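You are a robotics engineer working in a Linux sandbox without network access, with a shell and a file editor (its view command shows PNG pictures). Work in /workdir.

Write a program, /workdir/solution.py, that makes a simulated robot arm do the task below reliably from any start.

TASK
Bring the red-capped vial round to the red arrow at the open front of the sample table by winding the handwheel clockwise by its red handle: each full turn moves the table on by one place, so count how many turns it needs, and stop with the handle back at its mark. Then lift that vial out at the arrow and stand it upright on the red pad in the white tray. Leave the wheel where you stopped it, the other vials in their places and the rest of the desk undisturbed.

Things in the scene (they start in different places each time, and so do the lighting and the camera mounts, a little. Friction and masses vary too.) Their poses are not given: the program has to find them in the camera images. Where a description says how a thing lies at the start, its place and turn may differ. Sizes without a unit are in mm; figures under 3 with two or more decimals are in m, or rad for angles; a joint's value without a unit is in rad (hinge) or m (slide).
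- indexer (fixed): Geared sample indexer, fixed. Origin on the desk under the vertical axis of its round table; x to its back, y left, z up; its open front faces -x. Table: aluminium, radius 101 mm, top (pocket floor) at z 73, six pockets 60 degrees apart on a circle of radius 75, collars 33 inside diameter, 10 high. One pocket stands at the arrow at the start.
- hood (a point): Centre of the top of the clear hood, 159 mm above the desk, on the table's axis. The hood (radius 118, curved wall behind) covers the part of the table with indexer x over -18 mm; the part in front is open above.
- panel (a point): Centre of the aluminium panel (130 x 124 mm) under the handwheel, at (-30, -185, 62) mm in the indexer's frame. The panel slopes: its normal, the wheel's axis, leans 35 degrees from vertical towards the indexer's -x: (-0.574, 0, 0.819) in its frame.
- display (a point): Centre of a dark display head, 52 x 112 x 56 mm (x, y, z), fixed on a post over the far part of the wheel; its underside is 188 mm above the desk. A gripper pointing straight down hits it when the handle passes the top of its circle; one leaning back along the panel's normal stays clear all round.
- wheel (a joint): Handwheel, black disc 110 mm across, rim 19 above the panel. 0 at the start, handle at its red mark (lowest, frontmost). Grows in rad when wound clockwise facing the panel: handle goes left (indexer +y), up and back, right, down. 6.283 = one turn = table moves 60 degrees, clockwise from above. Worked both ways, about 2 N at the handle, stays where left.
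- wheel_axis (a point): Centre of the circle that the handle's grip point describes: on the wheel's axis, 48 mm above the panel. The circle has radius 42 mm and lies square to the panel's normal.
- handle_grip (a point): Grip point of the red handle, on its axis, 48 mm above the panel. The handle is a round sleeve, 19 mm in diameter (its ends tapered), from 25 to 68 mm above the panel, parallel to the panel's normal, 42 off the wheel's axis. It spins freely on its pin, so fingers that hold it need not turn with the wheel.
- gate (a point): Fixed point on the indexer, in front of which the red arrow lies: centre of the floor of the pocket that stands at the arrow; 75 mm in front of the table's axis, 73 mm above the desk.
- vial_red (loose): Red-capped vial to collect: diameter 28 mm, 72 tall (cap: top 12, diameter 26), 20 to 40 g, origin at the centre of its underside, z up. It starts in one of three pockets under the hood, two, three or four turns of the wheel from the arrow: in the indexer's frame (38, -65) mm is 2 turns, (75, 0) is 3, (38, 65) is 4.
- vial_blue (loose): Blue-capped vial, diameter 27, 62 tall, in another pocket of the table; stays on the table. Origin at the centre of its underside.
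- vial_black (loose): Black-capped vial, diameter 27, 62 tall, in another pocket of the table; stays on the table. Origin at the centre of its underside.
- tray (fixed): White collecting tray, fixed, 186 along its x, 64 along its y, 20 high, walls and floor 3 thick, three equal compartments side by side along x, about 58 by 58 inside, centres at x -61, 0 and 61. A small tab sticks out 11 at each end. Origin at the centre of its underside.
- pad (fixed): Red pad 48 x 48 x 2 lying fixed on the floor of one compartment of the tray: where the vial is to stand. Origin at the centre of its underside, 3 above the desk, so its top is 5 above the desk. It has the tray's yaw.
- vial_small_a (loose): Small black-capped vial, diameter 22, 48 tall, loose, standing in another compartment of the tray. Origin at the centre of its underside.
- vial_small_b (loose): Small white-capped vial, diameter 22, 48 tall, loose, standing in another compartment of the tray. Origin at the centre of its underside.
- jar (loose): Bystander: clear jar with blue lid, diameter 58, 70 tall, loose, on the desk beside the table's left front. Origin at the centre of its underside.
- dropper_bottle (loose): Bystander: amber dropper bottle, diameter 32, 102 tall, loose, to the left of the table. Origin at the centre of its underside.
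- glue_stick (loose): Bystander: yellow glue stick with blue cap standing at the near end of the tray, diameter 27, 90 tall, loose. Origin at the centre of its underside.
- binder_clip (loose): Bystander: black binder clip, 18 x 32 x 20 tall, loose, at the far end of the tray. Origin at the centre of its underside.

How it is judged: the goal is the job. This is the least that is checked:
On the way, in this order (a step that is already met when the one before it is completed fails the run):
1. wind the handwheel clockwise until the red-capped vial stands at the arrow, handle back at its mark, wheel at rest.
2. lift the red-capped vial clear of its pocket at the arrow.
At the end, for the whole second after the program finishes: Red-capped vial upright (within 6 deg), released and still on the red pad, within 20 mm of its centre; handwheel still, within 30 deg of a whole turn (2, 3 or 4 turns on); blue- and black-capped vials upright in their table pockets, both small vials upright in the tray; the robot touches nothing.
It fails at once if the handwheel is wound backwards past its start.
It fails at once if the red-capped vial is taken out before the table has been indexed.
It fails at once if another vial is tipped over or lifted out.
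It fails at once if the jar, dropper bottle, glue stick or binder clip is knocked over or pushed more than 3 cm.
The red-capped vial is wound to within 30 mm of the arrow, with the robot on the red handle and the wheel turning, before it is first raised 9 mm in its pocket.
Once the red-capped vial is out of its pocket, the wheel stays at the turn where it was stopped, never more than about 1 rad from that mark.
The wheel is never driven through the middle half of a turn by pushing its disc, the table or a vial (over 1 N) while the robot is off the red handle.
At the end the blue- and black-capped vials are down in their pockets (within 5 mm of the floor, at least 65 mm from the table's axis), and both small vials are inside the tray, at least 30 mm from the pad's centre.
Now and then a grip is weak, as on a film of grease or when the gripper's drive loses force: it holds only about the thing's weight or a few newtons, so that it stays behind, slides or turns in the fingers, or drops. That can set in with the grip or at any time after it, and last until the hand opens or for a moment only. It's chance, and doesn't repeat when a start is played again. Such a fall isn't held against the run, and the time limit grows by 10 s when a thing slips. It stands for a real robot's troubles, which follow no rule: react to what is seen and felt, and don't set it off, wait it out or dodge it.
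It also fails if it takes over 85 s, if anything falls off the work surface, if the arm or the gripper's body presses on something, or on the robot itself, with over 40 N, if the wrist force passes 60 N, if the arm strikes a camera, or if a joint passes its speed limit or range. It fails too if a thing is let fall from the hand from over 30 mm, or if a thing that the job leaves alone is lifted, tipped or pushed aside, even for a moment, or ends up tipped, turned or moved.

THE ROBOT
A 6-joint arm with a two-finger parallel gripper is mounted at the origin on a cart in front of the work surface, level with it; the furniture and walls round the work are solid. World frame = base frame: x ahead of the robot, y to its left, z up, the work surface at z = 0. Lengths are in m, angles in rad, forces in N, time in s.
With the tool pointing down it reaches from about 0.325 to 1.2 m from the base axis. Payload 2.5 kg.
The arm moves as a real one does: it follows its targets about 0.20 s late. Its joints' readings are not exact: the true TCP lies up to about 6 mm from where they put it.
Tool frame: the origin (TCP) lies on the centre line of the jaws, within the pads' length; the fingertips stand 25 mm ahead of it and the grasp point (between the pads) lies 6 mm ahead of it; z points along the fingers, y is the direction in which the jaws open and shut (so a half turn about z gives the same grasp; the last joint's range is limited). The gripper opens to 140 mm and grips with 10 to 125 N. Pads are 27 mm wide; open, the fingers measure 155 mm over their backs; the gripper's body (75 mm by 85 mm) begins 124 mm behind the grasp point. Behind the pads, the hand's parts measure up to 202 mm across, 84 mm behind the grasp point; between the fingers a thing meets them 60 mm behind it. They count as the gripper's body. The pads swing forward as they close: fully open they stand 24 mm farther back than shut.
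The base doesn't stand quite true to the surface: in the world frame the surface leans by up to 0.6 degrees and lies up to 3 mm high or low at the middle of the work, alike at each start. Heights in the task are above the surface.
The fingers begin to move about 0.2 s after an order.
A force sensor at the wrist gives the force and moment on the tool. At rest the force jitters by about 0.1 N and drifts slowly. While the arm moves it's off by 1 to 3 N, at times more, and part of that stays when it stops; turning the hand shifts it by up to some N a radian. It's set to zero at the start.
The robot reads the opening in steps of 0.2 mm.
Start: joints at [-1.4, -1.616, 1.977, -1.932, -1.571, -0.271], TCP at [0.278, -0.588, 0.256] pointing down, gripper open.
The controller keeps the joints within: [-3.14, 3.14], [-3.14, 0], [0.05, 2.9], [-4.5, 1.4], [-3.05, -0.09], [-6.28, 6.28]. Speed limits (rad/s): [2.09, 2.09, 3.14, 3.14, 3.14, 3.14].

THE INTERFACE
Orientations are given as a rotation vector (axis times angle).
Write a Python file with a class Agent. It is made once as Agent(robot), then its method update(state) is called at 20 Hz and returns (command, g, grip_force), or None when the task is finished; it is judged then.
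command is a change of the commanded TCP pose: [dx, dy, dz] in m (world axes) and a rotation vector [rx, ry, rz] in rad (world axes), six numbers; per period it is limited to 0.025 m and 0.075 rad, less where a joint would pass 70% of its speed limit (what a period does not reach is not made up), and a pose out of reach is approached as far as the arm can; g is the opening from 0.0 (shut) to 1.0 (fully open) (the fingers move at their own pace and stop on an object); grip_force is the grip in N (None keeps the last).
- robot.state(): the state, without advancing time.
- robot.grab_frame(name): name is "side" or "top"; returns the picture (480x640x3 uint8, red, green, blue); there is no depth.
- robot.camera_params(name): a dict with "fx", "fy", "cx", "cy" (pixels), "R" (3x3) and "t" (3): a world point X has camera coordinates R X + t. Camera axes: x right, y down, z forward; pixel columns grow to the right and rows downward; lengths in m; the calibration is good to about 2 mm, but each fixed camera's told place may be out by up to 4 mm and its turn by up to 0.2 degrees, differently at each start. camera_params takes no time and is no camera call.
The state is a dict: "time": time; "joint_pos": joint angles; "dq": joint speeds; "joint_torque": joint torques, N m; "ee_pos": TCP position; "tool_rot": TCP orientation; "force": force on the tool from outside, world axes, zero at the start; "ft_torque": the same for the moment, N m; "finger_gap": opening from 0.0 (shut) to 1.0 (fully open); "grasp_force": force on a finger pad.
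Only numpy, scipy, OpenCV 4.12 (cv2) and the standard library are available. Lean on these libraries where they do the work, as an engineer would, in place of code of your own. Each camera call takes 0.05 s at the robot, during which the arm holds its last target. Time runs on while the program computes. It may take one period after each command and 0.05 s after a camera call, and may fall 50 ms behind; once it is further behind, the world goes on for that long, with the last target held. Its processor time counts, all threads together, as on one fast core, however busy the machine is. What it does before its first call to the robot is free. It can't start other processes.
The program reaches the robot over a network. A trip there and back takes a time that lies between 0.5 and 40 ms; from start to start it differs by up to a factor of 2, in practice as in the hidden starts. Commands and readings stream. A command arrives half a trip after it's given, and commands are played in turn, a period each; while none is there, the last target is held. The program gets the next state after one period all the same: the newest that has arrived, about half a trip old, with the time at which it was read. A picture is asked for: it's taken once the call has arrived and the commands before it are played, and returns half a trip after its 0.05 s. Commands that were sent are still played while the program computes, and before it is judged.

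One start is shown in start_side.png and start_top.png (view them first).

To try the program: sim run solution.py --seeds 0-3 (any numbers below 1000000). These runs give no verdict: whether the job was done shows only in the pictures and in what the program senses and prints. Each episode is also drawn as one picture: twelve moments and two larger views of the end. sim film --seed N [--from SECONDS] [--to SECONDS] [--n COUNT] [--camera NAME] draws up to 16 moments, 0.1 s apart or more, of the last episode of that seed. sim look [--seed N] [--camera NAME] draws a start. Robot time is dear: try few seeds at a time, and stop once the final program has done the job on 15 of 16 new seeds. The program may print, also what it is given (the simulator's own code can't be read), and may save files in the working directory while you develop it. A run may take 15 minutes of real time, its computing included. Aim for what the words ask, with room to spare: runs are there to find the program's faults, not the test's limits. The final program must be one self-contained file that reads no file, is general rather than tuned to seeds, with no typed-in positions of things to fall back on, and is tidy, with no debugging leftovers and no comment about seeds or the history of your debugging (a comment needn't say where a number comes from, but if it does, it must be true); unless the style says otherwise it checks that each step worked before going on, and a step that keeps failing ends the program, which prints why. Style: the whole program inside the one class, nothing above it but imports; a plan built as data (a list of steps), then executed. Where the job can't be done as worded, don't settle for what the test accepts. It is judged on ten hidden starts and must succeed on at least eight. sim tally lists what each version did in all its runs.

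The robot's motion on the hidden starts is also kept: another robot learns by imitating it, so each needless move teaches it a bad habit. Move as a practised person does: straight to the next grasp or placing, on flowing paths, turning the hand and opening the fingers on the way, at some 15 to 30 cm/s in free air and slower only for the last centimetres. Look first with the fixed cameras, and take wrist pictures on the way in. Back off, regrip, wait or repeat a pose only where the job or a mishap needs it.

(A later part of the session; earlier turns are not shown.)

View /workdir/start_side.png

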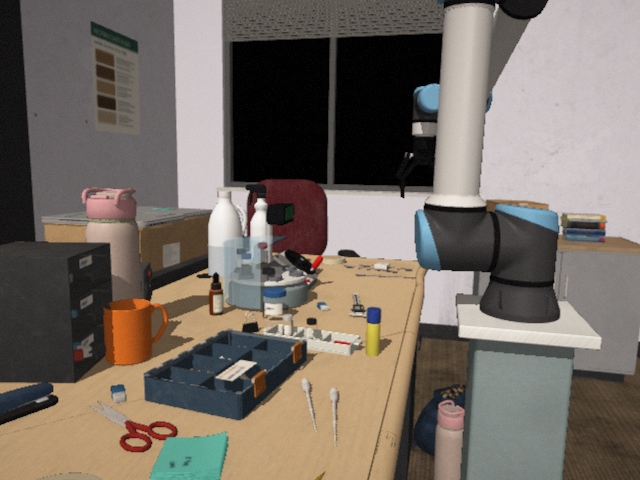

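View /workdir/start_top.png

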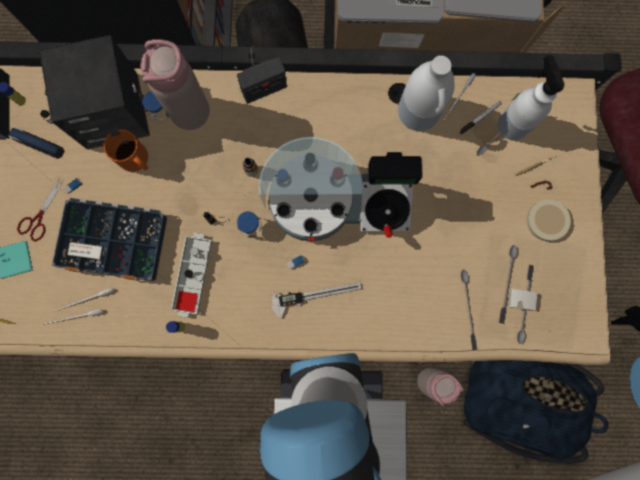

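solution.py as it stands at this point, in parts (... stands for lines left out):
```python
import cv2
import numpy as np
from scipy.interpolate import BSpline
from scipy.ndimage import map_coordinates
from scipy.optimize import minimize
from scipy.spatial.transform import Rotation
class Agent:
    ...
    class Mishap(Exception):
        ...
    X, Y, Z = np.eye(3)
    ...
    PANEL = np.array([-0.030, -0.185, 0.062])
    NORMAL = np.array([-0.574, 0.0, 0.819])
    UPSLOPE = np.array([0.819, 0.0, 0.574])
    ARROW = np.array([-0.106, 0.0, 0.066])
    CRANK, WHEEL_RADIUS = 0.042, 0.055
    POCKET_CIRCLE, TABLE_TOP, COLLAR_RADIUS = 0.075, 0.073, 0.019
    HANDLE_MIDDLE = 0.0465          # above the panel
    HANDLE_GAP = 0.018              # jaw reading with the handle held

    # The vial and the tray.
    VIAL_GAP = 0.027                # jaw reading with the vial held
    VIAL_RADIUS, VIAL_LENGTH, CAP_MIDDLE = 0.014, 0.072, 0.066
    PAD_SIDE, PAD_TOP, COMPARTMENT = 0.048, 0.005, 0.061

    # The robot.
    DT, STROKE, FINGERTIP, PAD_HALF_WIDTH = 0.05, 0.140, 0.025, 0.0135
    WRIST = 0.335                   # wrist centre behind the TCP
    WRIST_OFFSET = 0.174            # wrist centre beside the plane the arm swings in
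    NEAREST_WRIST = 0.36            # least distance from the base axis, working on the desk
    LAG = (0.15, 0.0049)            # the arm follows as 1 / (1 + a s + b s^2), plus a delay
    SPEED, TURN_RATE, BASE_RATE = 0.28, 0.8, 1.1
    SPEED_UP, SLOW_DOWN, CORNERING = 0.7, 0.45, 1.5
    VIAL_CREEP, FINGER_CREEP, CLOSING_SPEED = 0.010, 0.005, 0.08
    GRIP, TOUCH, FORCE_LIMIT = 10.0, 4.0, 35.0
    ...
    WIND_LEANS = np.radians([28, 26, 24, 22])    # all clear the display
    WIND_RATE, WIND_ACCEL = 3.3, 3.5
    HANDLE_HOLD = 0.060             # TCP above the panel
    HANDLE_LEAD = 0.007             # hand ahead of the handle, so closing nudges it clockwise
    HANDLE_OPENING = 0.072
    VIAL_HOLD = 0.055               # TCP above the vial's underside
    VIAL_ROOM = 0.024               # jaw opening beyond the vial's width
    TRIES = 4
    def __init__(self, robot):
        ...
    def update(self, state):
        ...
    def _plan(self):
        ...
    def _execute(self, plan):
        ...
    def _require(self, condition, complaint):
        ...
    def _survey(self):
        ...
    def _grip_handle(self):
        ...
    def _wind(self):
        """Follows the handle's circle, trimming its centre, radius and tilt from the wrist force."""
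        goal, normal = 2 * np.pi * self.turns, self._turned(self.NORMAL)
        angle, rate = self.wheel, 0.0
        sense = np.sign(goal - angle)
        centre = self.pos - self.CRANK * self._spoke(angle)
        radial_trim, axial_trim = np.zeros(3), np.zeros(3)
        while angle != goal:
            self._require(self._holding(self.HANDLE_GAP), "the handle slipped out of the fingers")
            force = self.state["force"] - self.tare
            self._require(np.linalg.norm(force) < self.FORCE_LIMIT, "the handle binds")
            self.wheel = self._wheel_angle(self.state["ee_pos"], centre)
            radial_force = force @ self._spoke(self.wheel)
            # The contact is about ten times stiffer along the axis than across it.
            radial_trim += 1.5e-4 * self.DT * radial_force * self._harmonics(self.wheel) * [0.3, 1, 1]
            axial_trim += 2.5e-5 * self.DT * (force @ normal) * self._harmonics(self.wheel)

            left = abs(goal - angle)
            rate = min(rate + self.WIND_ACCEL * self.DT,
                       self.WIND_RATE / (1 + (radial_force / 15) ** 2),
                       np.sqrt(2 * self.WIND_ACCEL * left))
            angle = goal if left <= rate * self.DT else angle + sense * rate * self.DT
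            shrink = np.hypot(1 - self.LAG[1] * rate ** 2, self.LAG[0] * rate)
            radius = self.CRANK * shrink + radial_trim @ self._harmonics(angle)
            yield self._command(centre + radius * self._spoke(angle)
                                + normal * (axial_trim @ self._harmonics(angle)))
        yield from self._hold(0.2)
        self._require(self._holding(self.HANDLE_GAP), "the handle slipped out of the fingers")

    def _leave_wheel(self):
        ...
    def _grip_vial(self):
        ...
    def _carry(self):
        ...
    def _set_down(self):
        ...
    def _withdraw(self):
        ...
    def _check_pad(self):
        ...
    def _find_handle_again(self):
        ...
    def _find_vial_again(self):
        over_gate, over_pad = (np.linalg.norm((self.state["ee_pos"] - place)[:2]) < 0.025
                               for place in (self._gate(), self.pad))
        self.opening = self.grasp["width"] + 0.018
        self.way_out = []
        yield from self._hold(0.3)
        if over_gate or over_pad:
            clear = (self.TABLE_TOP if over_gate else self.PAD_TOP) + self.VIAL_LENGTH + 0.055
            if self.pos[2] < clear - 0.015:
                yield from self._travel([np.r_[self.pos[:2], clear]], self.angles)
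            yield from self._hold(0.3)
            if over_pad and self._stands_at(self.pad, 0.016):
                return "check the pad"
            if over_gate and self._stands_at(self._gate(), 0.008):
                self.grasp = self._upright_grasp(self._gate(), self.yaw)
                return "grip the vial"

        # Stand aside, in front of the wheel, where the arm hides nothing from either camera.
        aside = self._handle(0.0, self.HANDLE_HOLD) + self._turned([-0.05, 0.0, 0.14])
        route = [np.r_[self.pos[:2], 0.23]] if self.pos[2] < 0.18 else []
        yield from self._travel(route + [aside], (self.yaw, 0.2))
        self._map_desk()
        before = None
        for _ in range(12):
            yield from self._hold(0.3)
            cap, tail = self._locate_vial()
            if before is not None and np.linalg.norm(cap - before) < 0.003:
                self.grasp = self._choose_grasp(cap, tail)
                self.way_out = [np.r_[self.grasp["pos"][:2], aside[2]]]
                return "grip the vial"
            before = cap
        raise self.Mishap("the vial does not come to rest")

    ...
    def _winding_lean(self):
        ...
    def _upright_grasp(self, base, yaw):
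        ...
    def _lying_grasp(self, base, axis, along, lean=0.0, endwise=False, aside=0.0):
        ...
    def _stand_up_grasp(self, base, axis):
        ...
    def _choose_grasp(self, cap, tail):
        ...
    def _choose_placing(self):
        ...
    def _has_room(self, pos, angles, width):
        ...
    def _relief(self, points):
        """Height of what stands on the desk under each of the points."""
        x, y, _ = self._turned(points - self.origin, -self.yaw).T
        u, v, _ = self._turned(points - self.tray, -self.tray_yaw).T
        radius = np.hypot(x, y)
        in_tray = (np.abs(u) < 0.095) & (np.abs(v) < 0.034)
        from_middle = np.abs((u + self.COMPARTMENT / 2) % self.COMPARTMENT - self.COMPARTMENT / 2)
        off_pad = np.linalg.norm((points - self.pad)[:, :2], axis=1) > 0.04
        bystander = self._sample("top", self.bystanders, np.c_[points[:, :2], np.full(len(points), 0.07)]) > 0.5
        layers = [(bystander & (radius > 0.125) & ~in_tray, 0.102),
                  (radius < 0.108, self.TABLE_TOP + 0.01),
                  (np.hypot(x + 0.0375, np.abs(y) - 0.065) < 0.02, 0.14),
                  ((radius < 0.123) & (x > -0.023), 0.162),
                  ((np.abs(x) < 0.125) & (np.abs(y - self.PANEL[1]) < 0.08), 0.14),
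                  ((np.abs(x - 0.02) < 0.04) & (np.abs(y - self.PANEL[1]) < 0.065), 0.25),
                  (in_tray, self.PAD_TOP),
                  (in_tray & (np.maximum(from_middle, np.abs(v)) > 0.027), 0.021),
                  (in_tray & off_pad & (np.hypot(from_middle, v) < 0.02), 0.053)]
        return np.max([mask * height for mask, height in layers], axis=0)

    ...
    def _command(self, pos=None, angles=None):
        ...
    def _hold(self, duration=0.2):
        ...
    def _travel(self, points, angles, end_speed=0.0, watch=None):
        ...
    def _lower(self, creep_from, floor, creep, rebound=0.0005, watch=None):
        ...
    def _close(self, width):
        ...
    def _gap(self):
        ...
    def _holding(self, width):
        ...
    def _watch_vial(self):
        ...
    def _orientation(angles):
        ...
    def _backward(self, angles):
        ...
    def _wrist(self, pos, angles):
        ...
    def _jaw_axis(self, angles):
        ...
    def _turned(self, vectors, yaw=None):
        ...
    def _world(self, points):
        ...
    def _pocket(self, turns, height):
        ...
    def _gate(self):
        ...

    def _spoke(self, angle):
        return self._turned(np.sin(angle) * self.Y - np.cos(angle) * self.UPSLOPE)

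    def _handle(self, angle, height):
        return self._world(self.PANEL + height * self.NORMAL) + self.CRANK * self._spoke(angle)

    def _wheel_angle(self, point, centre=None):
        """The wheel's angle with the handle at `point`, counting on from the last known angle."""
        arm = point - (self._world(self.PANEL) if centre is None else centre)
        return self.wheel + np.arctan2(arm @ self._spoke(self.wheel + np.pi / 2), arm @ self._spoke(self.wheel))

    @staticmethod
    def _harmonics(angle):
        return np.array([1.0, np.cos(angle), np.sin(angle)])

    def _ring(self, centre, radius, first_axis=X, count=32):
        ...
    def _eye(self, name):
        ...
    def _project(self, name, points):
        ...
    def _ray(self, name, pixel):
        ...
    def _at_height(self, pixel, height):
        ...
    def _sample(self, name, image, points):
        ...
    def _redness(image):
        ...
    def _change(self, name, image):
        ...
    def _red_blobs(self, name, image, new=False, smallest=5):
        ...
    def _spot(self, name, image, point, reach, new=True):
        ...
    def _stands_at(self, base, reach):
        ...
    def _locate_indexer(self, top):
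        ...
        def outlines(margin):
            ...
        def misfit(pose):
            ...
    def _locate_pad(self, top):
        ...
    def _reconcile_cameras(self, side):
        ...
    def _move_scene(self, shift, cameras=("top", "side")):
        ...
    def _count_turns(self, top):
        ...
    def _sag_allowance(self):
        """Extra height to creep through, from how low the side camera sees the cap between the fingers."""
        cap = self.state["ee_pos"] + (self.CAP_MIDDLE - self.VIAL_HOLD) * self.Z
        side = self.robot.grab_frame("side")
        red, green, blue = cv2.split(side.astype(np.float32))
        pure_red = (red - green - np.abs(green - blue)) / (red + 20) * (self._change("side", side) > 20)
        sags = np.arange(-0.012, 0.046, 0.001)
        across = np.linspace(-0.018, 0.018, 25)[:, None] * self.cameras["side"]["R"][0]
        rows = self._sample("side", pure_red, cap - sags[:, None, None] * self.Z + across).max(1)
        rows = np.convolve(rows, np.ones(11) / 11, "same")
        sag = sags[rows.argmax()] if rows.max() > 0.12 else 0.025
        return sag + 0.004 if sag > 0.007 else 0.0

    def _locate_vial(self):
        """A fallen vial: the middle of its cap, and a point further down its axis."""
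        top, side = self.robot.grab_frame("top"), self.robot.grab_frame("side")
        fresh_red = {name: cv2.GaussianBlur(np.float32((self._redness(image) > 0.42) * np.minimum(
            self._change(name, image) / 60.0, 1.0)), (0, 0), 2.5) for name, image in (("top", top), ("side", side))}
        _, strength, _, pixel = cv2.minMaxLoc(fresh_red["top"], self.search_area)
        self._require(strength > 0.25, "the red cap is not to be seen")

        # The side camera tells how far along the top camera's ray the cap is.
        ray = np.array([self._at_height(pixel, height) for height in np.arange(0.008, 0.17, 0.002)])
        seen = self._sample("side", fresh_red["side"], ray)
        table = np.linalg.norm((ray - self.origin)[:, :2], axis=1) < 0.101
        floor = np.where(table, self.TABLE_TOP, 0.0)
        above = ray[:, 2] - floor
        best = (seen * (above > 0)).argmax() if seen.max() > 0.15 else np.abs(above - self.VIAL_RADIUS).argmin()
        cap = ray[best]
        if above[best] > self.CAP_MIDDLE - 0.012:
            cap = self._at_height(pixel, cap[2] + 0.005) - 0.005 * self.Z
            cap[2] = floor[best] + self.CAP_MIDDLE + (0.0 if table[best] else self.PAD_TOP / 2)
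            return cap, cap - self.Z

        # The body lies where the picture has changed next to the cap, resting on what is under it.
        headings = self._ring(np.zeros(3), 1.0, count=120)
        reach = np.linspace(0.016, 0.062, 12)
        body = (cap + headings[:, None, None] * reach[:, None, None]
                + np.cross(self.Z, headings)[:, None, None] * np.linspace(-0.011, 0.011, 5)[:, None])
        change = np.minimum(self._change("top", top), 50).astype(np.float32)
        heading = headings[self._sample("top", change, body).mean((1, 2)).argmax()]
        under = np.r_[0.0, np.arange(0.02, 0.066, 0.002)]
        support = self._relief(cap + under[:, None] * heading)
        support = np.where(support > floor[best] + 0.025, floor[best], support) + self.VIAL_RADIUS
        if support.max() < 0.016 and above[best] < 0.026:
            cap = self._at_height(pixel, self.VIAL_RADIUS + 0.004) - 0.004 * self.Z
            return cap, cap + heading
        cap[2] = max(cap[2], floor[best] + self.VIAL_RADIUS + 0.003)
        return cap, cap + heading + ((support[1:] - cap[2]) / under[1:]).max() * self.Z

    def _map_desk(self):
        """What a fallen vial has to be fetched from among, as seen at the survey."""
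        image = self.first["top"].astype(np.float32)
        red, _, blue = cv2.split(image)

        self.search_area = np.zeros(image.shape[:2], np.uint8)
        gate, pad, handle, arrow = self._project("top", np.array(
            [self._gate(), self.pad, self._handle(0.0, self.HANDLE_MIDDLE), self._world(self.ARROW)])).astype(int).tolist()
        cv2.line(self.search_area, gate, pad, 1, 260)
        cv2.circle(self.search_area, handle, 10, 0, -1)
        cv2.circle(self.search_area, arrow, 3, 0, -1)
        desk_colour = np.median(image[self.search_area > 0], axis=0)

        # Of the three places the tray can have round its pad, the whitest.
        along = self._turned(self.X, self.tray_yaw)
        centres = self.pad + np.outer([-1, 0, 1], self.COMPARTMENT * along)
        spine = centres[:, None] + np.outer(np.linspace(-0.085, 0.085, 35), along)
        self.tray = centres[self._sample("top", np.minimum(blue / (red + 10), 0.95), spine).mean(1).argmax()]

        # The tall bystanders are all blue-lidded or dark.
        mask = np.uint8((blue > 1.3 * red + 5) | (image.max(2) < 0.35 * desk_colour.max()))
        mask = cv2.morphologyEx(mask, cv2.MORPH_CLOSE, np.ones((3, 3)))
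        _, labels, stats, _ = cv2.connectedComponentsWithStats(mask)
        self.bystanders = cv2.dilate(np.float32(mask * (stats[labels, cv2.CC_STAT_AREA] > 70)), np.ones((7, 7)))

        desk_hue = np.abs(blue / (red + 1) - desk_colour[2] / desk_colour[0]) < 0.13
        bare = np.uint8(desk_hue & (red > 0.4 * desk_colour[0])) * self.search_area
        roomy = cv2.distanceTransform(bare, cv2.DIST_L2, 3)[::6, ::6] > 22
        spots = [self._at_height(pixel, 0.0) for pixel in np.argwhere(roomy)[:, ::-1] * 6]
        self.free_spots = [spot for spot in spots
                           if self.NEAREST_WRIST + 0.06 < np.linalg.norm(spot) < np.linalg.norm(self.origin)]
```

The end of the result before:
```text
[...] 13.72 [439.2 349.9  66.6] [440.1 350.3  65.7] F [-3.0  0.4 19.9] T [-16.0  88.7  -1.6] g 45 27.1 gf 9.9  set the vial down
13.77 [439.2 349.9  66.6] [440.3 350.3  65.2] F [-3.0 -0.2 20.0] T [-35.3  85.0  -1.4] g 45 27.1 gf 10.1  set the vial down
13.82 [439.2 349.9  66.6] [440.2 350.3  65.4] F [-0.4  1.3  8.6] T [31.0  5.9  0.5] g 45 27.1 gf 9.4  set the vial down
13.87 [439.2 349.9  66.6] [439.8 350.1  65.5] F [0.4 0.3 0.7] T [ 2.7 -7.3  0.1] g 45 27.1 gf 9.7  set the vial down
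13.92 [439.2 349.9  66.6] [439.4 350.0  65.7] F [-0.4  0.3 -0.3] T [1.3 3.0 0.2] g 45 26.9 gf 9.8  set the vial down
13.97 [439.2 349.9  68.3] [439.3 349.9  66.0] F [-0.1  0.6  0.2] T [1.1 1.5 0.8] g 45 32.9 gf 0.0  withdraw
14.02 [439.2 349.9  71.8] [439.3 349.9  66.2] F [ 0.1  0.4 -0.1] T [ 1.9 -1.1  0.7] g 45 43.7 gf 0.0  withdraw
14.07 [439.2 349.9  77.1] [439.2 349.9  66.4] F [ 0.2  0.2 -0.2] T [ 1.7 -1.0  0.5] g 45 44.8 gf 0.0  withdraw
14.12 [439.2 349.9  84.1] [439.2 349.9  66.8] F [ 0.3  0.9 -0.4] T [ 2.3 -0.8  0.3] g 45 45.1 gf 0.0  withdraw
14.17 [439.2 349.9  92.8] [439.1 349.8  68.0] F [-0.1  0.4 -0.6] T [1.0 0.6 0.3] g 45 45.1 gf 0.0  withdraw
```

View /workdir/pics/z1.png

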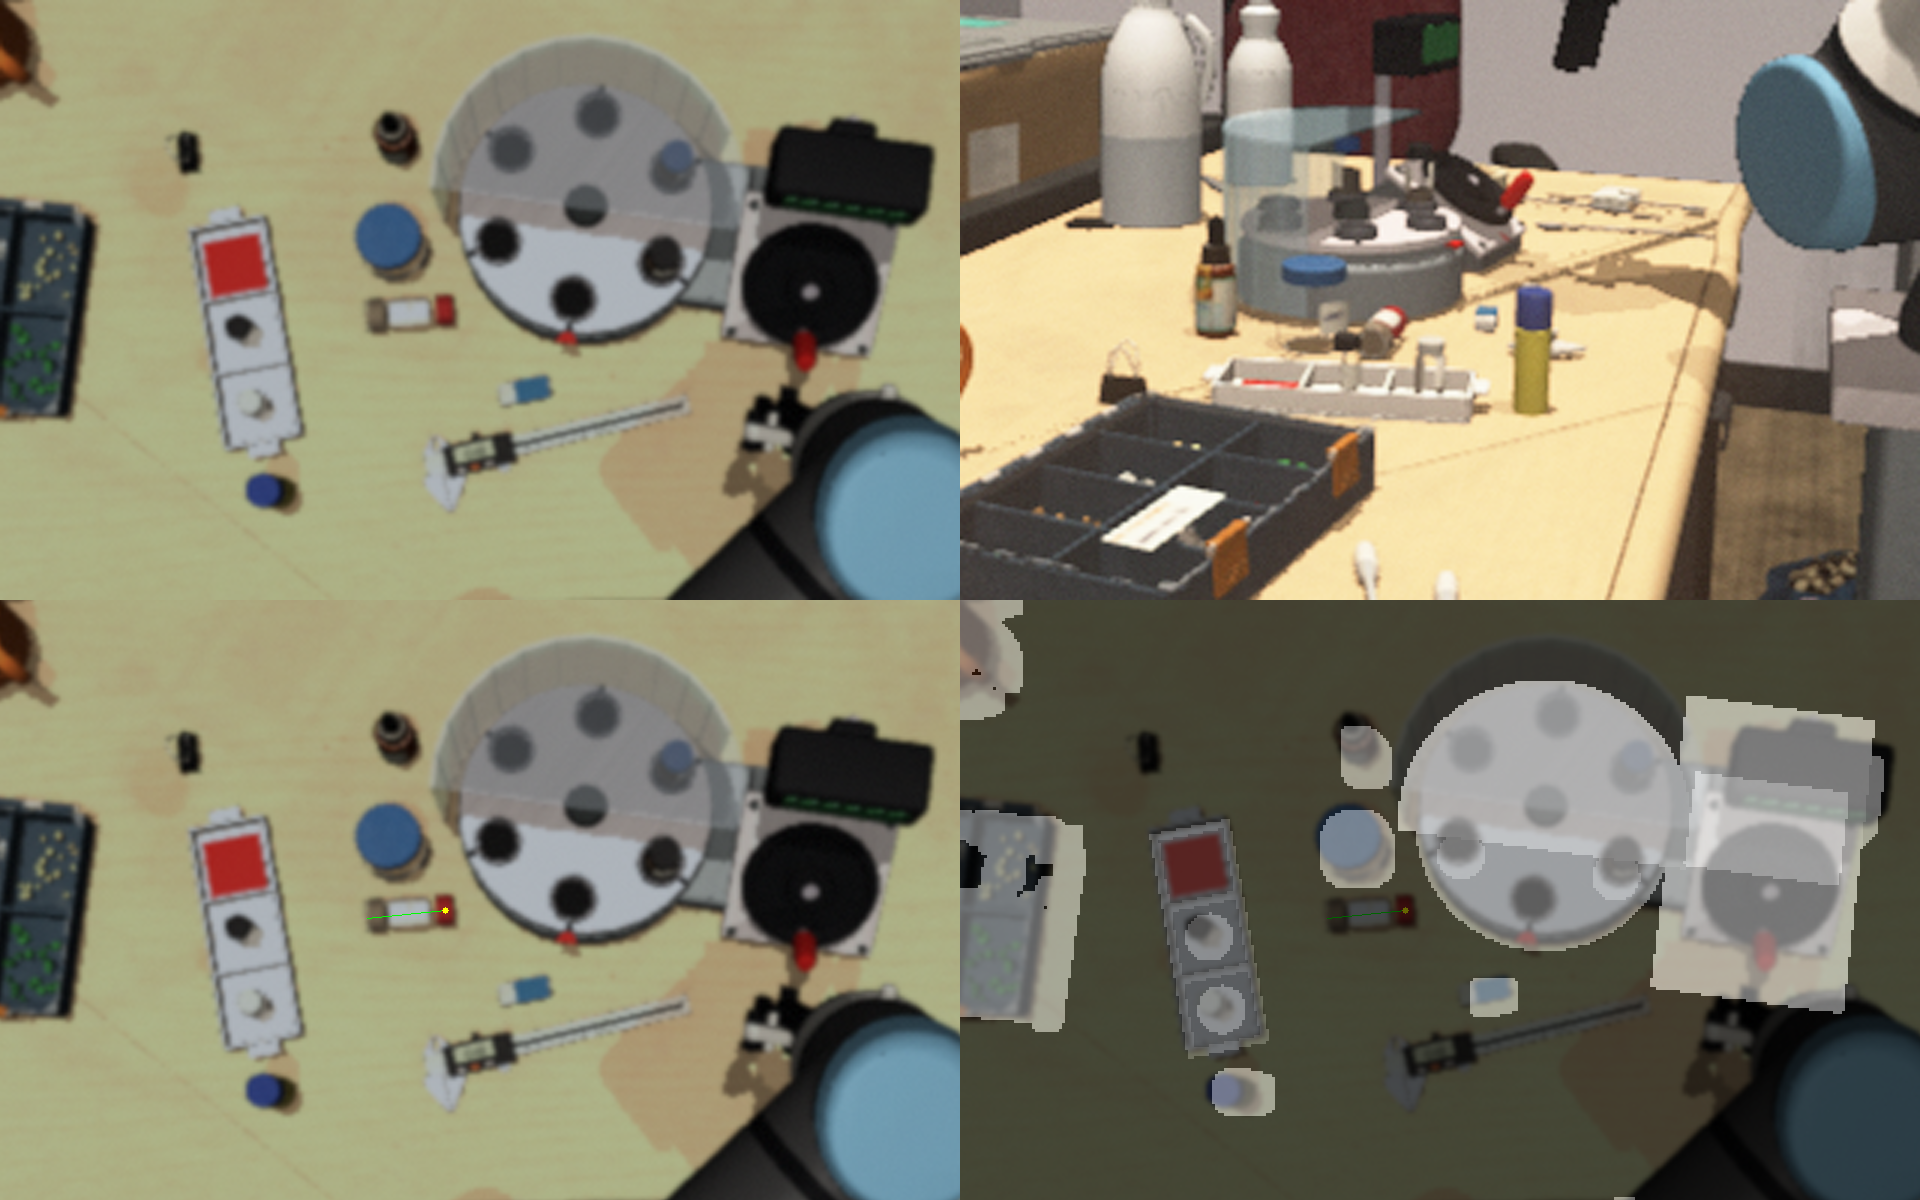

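```bash
cd /workdir; python3 - <<'E'
s=open('solution.py').read()
def between(a,b,new):
    global s
    i=s.index(a);j=s.index(b,i) if b else len(s)
    s=s[:i]+new+s[j:]
def R(a,b):
    global s
    assert a in s,a
    s=s.replace(a,b)
R("support.max() < 0.016 and above[best] < 0.026","support.max() < 0.016 and above[best] < 0.038")
R("return sag + 0.004 if sag > 0.007 else 0.0","return sag + 0.002 if sag > 0.009 else 0.0")
R("[:2]) < 0.025\n                               for place in (self._gate(), self.pad))","[:2]) < reach\n                               for place, reach in ((self._gate(), 0.06), (self.pad, 0.025)))")
R("        # The tall bystanders are all blue-lidded or dark.\n","        # The tall bystanders are all blue-lidded or dark; a patch the size of the jar's lid is the jar.\n")
R("        self.bystanders = cv2.dilate(np.float32(mask * (stats[labels, cv2.CC_STAT_AREA] > 70)), np.ones((7, 7)))\n",
"""        area = stats[:, cv2.CC_STAT_AREA]
        heights = np.select([(area > 380) & (area < 700), area > 70], [self.JAR_HEIGHT, self.DROPPER_HEIGHT])
        self.bystanders = cv2.dilate(np.float32(mask * heights[labels]), np.ones((5, 5)))
""")
R("np.full(len(points), 0.07)]) > 0.5\n        layers = [(bystander & (radius > 0.125) & ~in_tray, 0.102),","np.full(len(points), 0.07)])\n        layers = [((radius > 0.125) & ~in_tray, bystander),")
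R("COMPARTMENT = 0.048, 0.005, 0.061\n","COMPARTMENT = 0.048, 0.005, 0.061\n    JAR_HEIGHT, DROPPER_HEIGHT = 0.070, 0.102\n")
R("    # The vial and the tray.","    # The vial, the tray and the bystanders.")
between("        layers = [(","        return np.max([mask",'''        beside_panel = np.abs(y - self.PANEL[1])
        layers = [((radius > 0.125) & ~in_tray, bystander),
                  (radius < 0.108, self.TABLE_TOP + 0.01),                          # table and collars
                  (np.hypot(x + 0.0375, np.abs(y) - 0.065) < 0.02, 0.14),           # vials beside the arrow
                  ((radius < 0.123) & (x > -0.023), 0.162),                         # hood
                  ((np.abs(x) < 0.125) & (beside_panel < 0.08), 0.14),              # wheel
                  ((np.abs(x - 0.02) < 0.04) & (beside_panel < 0.065), 0.25),       # display
                  (in_tray, self.PAD_TOP),                                          # tray floor
                  (in_tray & (np.maximum(from_middle, np.abs(v)) > 0.027), 0.021),  # tray walls
                  (in_tray & off_pad & (np.hypot(from_middle, v) < 0.02), 0.053)]   # small vials
''')
R('''    def _wheel_angle(self, point, centre=None):
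        """The wheel's angle with the handle at `point`, counting on from the last known angle."""
        arm = point - (self._world(self.PANEL) if centre is None else centre)
''','''    def _wheel_angle(self, arm):
        """The wheel's angle with its crank along `arm`, counting on from the last known angle."""
''')
R('self._wheel_angle(self.state["ee_pos"], centre)','self._wheel_angle(self.state["ee_pos"] - centre)')
R('''        gate, pad, handle, arrow = self._project("top", np.array(
            [self._gate(), self.pad, self._handle(0.0, self.HANDLE_MIDDLE), self._world(self.ARROW)])).astype(int).tolist()
''','''        marks = [self._gate(), self.pad, self._handle(0.0, self.HANDLE_MIDDLE), self._world(self.ARROW)]
        gate, pad, handle, arrow = self._project("top", np.array(marks)).astype(int).tolist()
''')
open('solution.py','w').write(s)
E
python3 off.py keep/c3732.pkl keep/a*.pkl keep/b9582.pkl keep/b3732.pkl | cut -c1-260; sed -n 238,500p solution.py; awk 'length>120' solution.py
```

```text
The red-capped vial is 2 turns from the arrow.
[0.506 0.146 0.014] [ 0.052 -0.999  0.   ] 0.03357553482055664
{'pos': array([0.499, 0.176, 0.032]), 'angles': (np.float64(0.05235987755982974), np.float64(-0.0)), 'base': array([0.502, 0.212, 0.014]), 'axis': array([ 0.052, -0.999,  0.   ]), 'width': 0.072, 'upright': False, 'at_gate': False} 0.10727381706237793
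{'pos': array([0.384, 0.41 , 0.032]), 'angles': (np.float64(-1.4476401224401703), 0.0), 'on_pad': False} 1.1187808513641357
The red-capped vial is 2 turns from the arrow.
[0.477 0.247 0.014] [-0.105  0.995  0.   ] 0.03719329833984375
{'pos': array([0.478, 0.231, 0.029]), 'angles': (np.float64(-1.466076571675237), np.float64(0.7853981633974483)), 'base': array([0.483, 0.181, 0.014]), 'axis': array([-0.105,  0.995,  0.   ]), 'width': 0.027, 'upright': False, 'at_gate': False} 0.0624775886535
{'pos': array([0.552, 0.305, 0.055]), 'angles': (np.float64(-1.466076571675237), np.float64(-0.7853981633974483)), 'on_pad': True} 0.07066011428833008
The red-capped vial is 3 turns from the arrow.
[0.404 0.372 0.026] [-0.052  0.983 -0.177] 0.04204821586608887
{'pos': array([0.406, 0.342, 0.049]), 'angles': (np.float64(-1.5184364492350673), np.float64(0.0)), 'base': array([0.408, 0.307, 0.038]), 'axis': array([-0.052,  0.983, -0.177]), 'width': 0.027, 'upright': False, 'at_gate': False} 0.06798338890075684
{'pos': array([0.392, 0.265, 0.038]), 'angles': (np.float64(-1.5184364492350673), 0.0), 'on_pad': False} 0.07882237434387207
The red-capped vial is 2 turns from the arrow.
[0.458 0.34  0.014] [ 0.988 -0.156  0.   ] 0.03217172622680664
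{'pos': array([0.428, 0.34 , 0.032]), 'angles': (np.float64(1.413716694115407), np.float64(-0.0)), 'base': array([0.393, 0.35 , 0.014]), 'axis': array([ 0.988, -0.156,  0.   ]), 'width': 0.072, 'upright': False, 'at_gate': False} 0.10732555389404297
{'pos': array([0.421, 0.299, 0.032]), 'angles': (np.float64(-0.0862833058845931), 0.0), 'on_pad': False} 0.17965459823608398
The red-capped vial is 2 turns from the arrow.
[0.434 0.23  0.014] [-0.934 -0.358  0.   ] 0.03402900695800781
{'pos': array([0.462, 0.24 , 0.032]), 'angles': (np.float64(0.36651914291880905), np.float64(0.0)), 'base': array([0.495, 0.253, 0.014]), 'axis': array([-0.934, -0.358,  0.   ]), 'width': 0.027, 'upright': False, 'at_gate': False} 0.06377768516540527
{'pos': array([0.455, 0.239, 0.032]), 'angles': (np.float64(-0.38348085708119095), 0.0), 'on_pad': False} 0.07477498054504395
The red-capped vial is 2 turns from the arrow.
[0.469 0.228 0.014] [0.156 0.988 0.   ] 0.05112957954406738
{'pos': array([0.466, 0.212, 0.029]), 'angles': (np.float64(1.413716694115407), np.float64(-0.7853981633974483)), 'base': array([0.458, 0.162, 0.014]), 'axis': array([0.156, 0.988, 0.   ]), 'width': 0.027, 'upright': False, 'at_gate': False} 0.0793809890747070
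{'pos': array([0.548, 0.306, 0.055]), 'angles': (np.float64(1.413716694115407), np.float64(0.7853981633974483)), 'on_pad': True} 0.0887751579284668

    def _find_handle_again(self):
        self.opening = self.HANDLE_OPENING
        yield from self._hold(0.4)
        yield from self._travel([self.pos + 0.06 * self._backward(self.angles)], self.angles)
        yield from self._hold(0.25)
        angles = self.wheel + np.linspace(-np.pi, np.pi, 252)
        handles = np.array([self._handle(angle, self.HANDLE_MIDDLE) for angle in angles])
        score = 0.0
        for name, weight in (("top", 1.0), ("side", 0.4)):
            red = np.float32(self._redness(self.robot.grab_frame(name)) > 0.42)
            score = score + weight * self._sample(name, cv2.GaussianBlur(red, (0, 0), 3), handles)
        self._require(score.max() > 0.22, "the handle is not to be seen")
        self.wheel = angles[score.argmax()]

    def _find_vial_again(self):
        over_gate, over_pad = (np.linalg.norm((self.state["ee_pos"] - place)[:2]) < reach
                               for place, reach in ((self._gate(), 0.06), (self.pad, 0.025)))
        self.opening = self.grasp["width"] + 0.018
        self.way_out = []
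        yield from self._hold(0.3)
        if over_gate or over_pad:
            clear = (self.TABLE_TOP if over_gate else self.PAD_TOP) + self.VIAL_LENGTH + 0.055
            if self.pos[2] < clear - 0.015:
                yield from self._travel([np.r_[self.pos[:2], clear]], self.angles)
            yield from self._hold(0.3)
            if over_pad and self._stands_at(self.pad, 0.016):
                return "check the pad"
            if over_gate and self._stands_at(self._gate(), 0.008):
                self.grasp = self._upright_grasp(self._gate(), self.yaw)
                return "grip the vial"

        # Stand aside, in front of the wheel, where the arm hides nothing from either camera.
        aside = self._handle(0.0, self.HANDLE_HOLD) + self._turned([-0.05, 0.0, 0.14])
        route = [np.r_[self.pos[:2], 0.23]] if self.pos[2] < 0.18 else []
        yield from self._travel(route + [aside], (self.yaw, 0.2))
        self._map_desk()
        before = None
        for _ in range(12):
            yield from self._hold(0.3)
            cap, tail = self._locate_vial()
            if before is not None and np.linalg.norm(cap - before) < 0.003:
                self.grasp = self._choose_grasp(cap, tail)
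                self.way_out = [np.r_[self.grasp["pos"][:2], aside[2]]]
                return "grip the vial"
            before = cap
        raise self.Mishap("the vial does not come to rest")

    # ---------------------------------------------------- grasps and placings

    def _winding_lean(self):
        """Leans well back from the display, but less where that would fold the elbow near its stop."""
        handle = self._handle(0.0, self.HANDLE_HOLD)
        roomy = [lean for lean in self.WIND_LEANS
                 if np.linalg.norm(self._wrist(handle, (self.yaw, lean))[:2]) > 0.32]
        return max(roomy, default=min(self.WIND_LEANS))

    def _upright_grasp(self, base, yaw):
        return dict(pos=base + self.VIAL_HOLD * self.Z, angles=(yaw, 0.0), width=self.VIAL_GAP,
                    base=base, upright=True, at_gate=np.linalg.norm(base - self._gate()) < 0.01)

    def _lying_grasp(self, base, axis, along, lean=0.0, endwise=False, aside=0.0):
        """A grasp `along` a lying vial from its base, the hand leaning towards the cap."""
        heading = np.arctan2(axis[1], axis[0]) + (np.pi / 2 if endwise else 0.0)
        yaw = (heading + np.pi / 2) % np.pi - np.pi / 2
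        pos = base + along * axis + aside * np.cross(self.Z, axis)
        pos[2] += self.FINGERTIP * np.cos(lean) + self.PAD_HALF_WIDTH * np.sin(lean) - (0.012 if lean else 0.007)
        return dict(pos=pos, angles=(yaw, -lean * np.sign(np.cos(heading - yaw))), base=base, axis=axis,
                    width=self.VIAL_LENGTH if endwise else self.VIAL_GAP, upright=False, at_gate=False)

    def _stand_up_grasp(self, base, axis):
        """Leans 45 degrees over the cap, so that leaning 45 degrees the other way stands the vial up."""
        return self._lying_grasp(base, axis, 0.05, lean=np.pi / 4)

    def _choose_grasp(self, cap, tail):
        """The first grasp that has room; a vial that can't be stood up from where it lies is only lifted out."""
        axis = (cap - tail) / np.linalg.norm(cap - tail)
        base = cap - self.CAP_MIDDLE * axis
        if axis[2] > 0.9:
            grasps = [self._upright_grasp(base, self.yaw + turn) for turn in (0.0, -0.5, 0.5, -1.0, 1.0, -1.5)]
        else:
            grasps = [self._lying_grasp(base, axis, along) for along in (0.036, 0.024, 0.048, 0.012, 0.06)]
            if abs(axis[2]) < 0.1 and cap[2] < 0.02:
                grasps.insert(0, self._stand_up_grasp(base, axis))
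                grasps += [self._lying_grasp(base, axis, 0.036, endwise=True, aside=aside)
                           for aside in (0.0, 0.005, -0.005, 0.009, -0.009)]
        for grasp in grasps:
            if self._has_room(grasp["pos"], grasp["angles"], grasp["width"]):
                return grasp
        raise self.Mishap("there is no room to grip the vial where it fell")

    def _choose_placing(self):
        yaw, lean = self.grasp["angles"]
        if self.grasp["upright"]:
            # Jaws across the tray, turned just enough for the side camera to see between them.
            sight = self.pad - self._eye("side")
            yaw = min(self.tray_yaw, np.arctan2(sight[0], -sight[1]) - np.radians(30))
            return dict(pos=self.pad + self.VIAL_HOLD * self.Z, angles=(yaw, 0.0), on_pad=True)
        in_hand = self._orientation(self.grasp["angles"]).inv().apply(self.grasp["pos"] - self.grasp["base"])
        turns = sorted(np.arange(-3.0, 3.1, 0.25), key=abs)
        if lean:
            for turn in turns:
                angles = (yaw + turn, -lean)
                pos = self.pad + self._orientation(angles).apply(in_hand)
                if self._has_room(pos, angles, self.VIAL_GAP):
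                    return dict(pos=pos, angles=angles, on_pad=True)
        else:
            level = self.grasp["axis"] * [1, 1, 0] / np.linalg.norm(self.grasp["axis"][:2])
            low_end = min(0.0, self.VIAL_LENGTH * self.grasp["axis"][2])
            for spot in sorted(self.free_spots, key=lambda spot: np.linalg.norm(spot - self.pos))[:30]:
                for turn in turns[:13]:
                    axis = self._turned(level, turn)
                    base = spot - self.VIAL_LENGTH / 2 * axis + self.VIAL_RADIUS * self.Z
                    regrasp = self._stand_up_grasp(base, axis)
                    if self._has_room(regrasp["pos"], regrasp["angles"], self.VIAL_GAP + 0.04):
                        angles = (yaw + turn, 0.0)
                        pos = base - low_end * self.Z + self._orientation(angles).apply(in_hand)
                        return dict(pos=pos, angles=angles, on_pad=False)
        raise self.Mishap("there is no room to put the vial down")

    def _has_room(self, pos, angles, width):
        """Whether the open hand at this pose is within reach and above everything on the desk."""
        wrist = self._wrist(pos, angles)
        leans_over_back = wrist[0] > max(pos[0], self.origin[0]) + 0.05    # tall things stand there
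        if leans_over_back or np.linalg.norm(wrist[:2]) < self.NEAREST_WRIST:
            return False
        jaw = (width + self.VIAL_ROOM) / 2
        parts = [(self.PAD_HALF_WIDTH, (jaw - 0.002, jaw + 0.009), (self.FINGERTIP, -0.04)),
                 (0.02, (0.0, jaw + 0.05), (-0.055, -0.12)),
                 (0.045, (0.0, 0.045), (-0.12, -0.33))]
        hand = np.array([(x, side * y, z) for half, ys, zs in parts for side in (-1, 1)
                         for x in np.linspace(-half, half, 7) for y in np.linspace(*ys, 4)
                         for z in np.linspace(*zs, 6)])
        points = pos + self._orientation(angles).apply(hand)
        return bool(np.all(points[:, 2] > self._relief(points) - 0.001))

    def _relief(self, points):
        """Height of what stands on the desk under each of the points."""
        x, y, _ = self._turned(points - self.origin, -self.yaw).T
        u, v, _ = self._turned(points - self.tray, -self.tray_yaw).T
        radius = np.hypot(x, y)
        in_tray = (np.abs(u) < 0.095) & (np.abs(v) < 0.034)
        from_middle = np.abs((u + self.COMPARTMENT / 2) % self.COMPARTMENT - self.COMPARTMENT / 2)
        off_pad = np.linalg.norm((points - self.pad)[:, :2], axis=1) > 0.04
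        bystander = self._sample("top", self.bystanders, np.c_[points[:, :2], np.full(len(points), 0.07)])
        beside_panel = np.abs(y - self.PANEL[1])
        layers = [((radius > 0.125) & ~in_tray, bystander),
                  (radius < 0.108, self.TABLE_TOP + 0.01),                          # table and collars
                  (np.hypot(x + 0.0375, np.abs(y) - 0.065) < 0.02, 0.14),           # vials beside the arrow
                  ((radius < 0.123) & (x > -0.023), 0.162),                         # hood
                  ((np.abs(x) < 0.125) & (beside_panel < 0.08), 0.14),              # wheel
                  ((np.abs(x - 0.02) < 0.04) & (beside_panel < 0.065), 0.25),       # display
                  (in_tray, self.PAD_TOP),                                          # tray floor
                  (in_tray & (np.maximum(from_middle, np.abs(v)) > 0.027), 0.021),  # tray walls
                  (in_tray & off_pad & (np.hypot(from_middle, v) < 0.02), 0.053)]   # small vials
        return np.max([mask * height for mask, height in layers], axis=0)

    # ---------------------------------------------------------------- motion

    def _command(self, pos=None, angles=None):
        pos = self.pos if pos is None else pos
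        self.angles = self.angles if angles is None else np.array(angles)
        rot = self._orientation(self.angles)
        change = np.r_[pos - self.pos, (rot * self.rot.inv()).as_rotvec()]
        self.pos, self.rot = pos, rot
        return change, self.opening / self.STROKE, self.GRIP

    def _hold(self, duration=0.2):
        self.speed = 0.0
        for _ in range(round(duration / self.DT)):
            yield self._command()

    def _travel(self, points, angles, end_speed=0.0, watch=None):
        """Moves along the polygon through `points`, corners rounded, turning the hand on the way."""
        polygon = np.vstack([self.pos, points])
        degree = min(2, len(polygon) - 1)
        knots = np.r_[[0] * degree, np.linspace(0, 1, len(polygon) - degree + 1), [1] * degree]
        path = BSpline(knots, polygon, degree)(np.linspace(0, 1, 200))
        arc = np.r_[0, np.cumsum(np.linalg.norm(np.diff(path, axis=0), axis=1) + 1e-9)]
        curvature = np.linalg.norm(np.gradient(np.gradient(path, arc, axis=0), arc, axis=0), axis=1)
        length, start, turn = arc[-1], self.angles, np.subtract(angles, self.angles)

        # The hand does not turn on the first and last stretch, where it is near things.
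        straight = min(0.035, length / 4)
        share = np.clip((arc - straight) / (length - 2 * straight), 0, 1)
        share = share ** 2 * (3 - 2 * share)
        turning = np.gradient(share, arc) * np.linalg.norm(turn)
        x, y, _ = self._wrist(path, start + np.outer(share, turn)).T
        swinging = np.abs(np.gradient(np.arctan2(y, x) - np.arcsin(self.WRIST_OFFSET / np.hypot(x, y)), arc))
        limit = 1 / np.max([np.sqrt(curvature / self.CORNERING), turning / self.TURN_RATE,
                            swinging / self.BASE_RATE, np.full_like(arc, 1 / self.SPEED)], axis=0)
        limit[-1] = min(limit[-1], end_speed)
        done = 0.0
        while done < length:
            if watch:
                watch()
            ahead = arc > done
            braking = np.sqrt(limit[ahead] ** 2 + 2 * self.SLOW_DOWN * (arc[ahead] - done)).min()
            self.speed = min(self.speed + self.SPEED_UP * self.DT, self.SPEED, braking)
            done = min(length, done + self.speed * self.DT)
            yield self._command(np.array([np.interp(done, arc, axis) for axis in path.T]),
                                start + turn * np.interp(done, arc, share))
        self.speed = min(self.speed, end_speed)

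    def _lower(self, creep_from, floor, creep, rebound=0.0005, watch=None):
        """Goes straight down to `floor`, creeping at the end; returns whether a touch stopped it first."""
        tare = self.state["force"][2]
        while self.state["force"][2] - tare < self.TOUCH:
            if watch:
                watch()
            if self.pos[2] <= floor:
                self.speed = 0.0
                return False
            tare += 0.1 * (self.state["force"][2] - tare)
            room = max(0.0, self.pos[2] - creep_from)
            self.speed = max(creep, min(self.speed, room / self.DT, np.sqrt(2 * self.SLOW_DOWN * room)))
            yield self._command(self.pos - self.speed * self.DT * self.Z)
        self.speed, height = 0.0, self.state["ee_pos"][2] + rebound
        while self.pos[2] < height:
            yield self._command(np.r_[self.pos[:2], min(height, self.pos[2] + 0.024)])
        return True

    def _close(self, width):
        """Closes on a thing; returns how far along the jaw axis it stood from the hand's centre."""
        self.tare, touch_gap, push = self.state["force"], None, 0.0
        for _ in range(round((self.opening / self.CLOSING_SPEED + 0.3) / self.DT)):
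            pad_force = self.state["grasp_force"]
            if pad_force > 0.6 * self.GRIP and self._holding(width):
                break
            if touch_gap is None and pad_force > 0.2:
                touch_gap = self._gap() + self.CLOSING_SPEED * self.DT / 2
            if touch_gap is None:
                self.tare = (self.tare + self.state["force"]) / 2
            else:
                push += (self.state["force"] - self.tare) @ self._jaw_axis(self.angles)
            self.opening = max(0.0, self.opening - self.CLOSING_SPEED * self.DT)
            yield self._command()
        self.opening = 0.0
        return 0.0 if touch_gap is None else np.sign(push) * max(0.0, touch_gap - width) / 2

    def _gap(self):
        return self.state["finger_gap"] * self.STROKE

    def _holding(self, width):
        return -0.004 < self._gap() - width < 0.006

    def _watch_vial(self):
        self._require(self._holding(self.grasp["width"]), "the vial is not between the fingers")

    # -------------------------------------------------------------- geometry

    @staticmethod
    def _orientation(angles):
        yaw, lean = np.transpose(angles)
        return Rotation.from_euler("ZYX", np.transpose([yaw, -lean, np.full_like(yaw, np.pi)]))

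    def _backward(self, angles):
        return -self._orientation(angles).apply(self.Z)

    def _wrist(self, pos, angles):
        return pos + self.WRIST * self._backward(angles)

    def _jaw_axis(self, angles):
```

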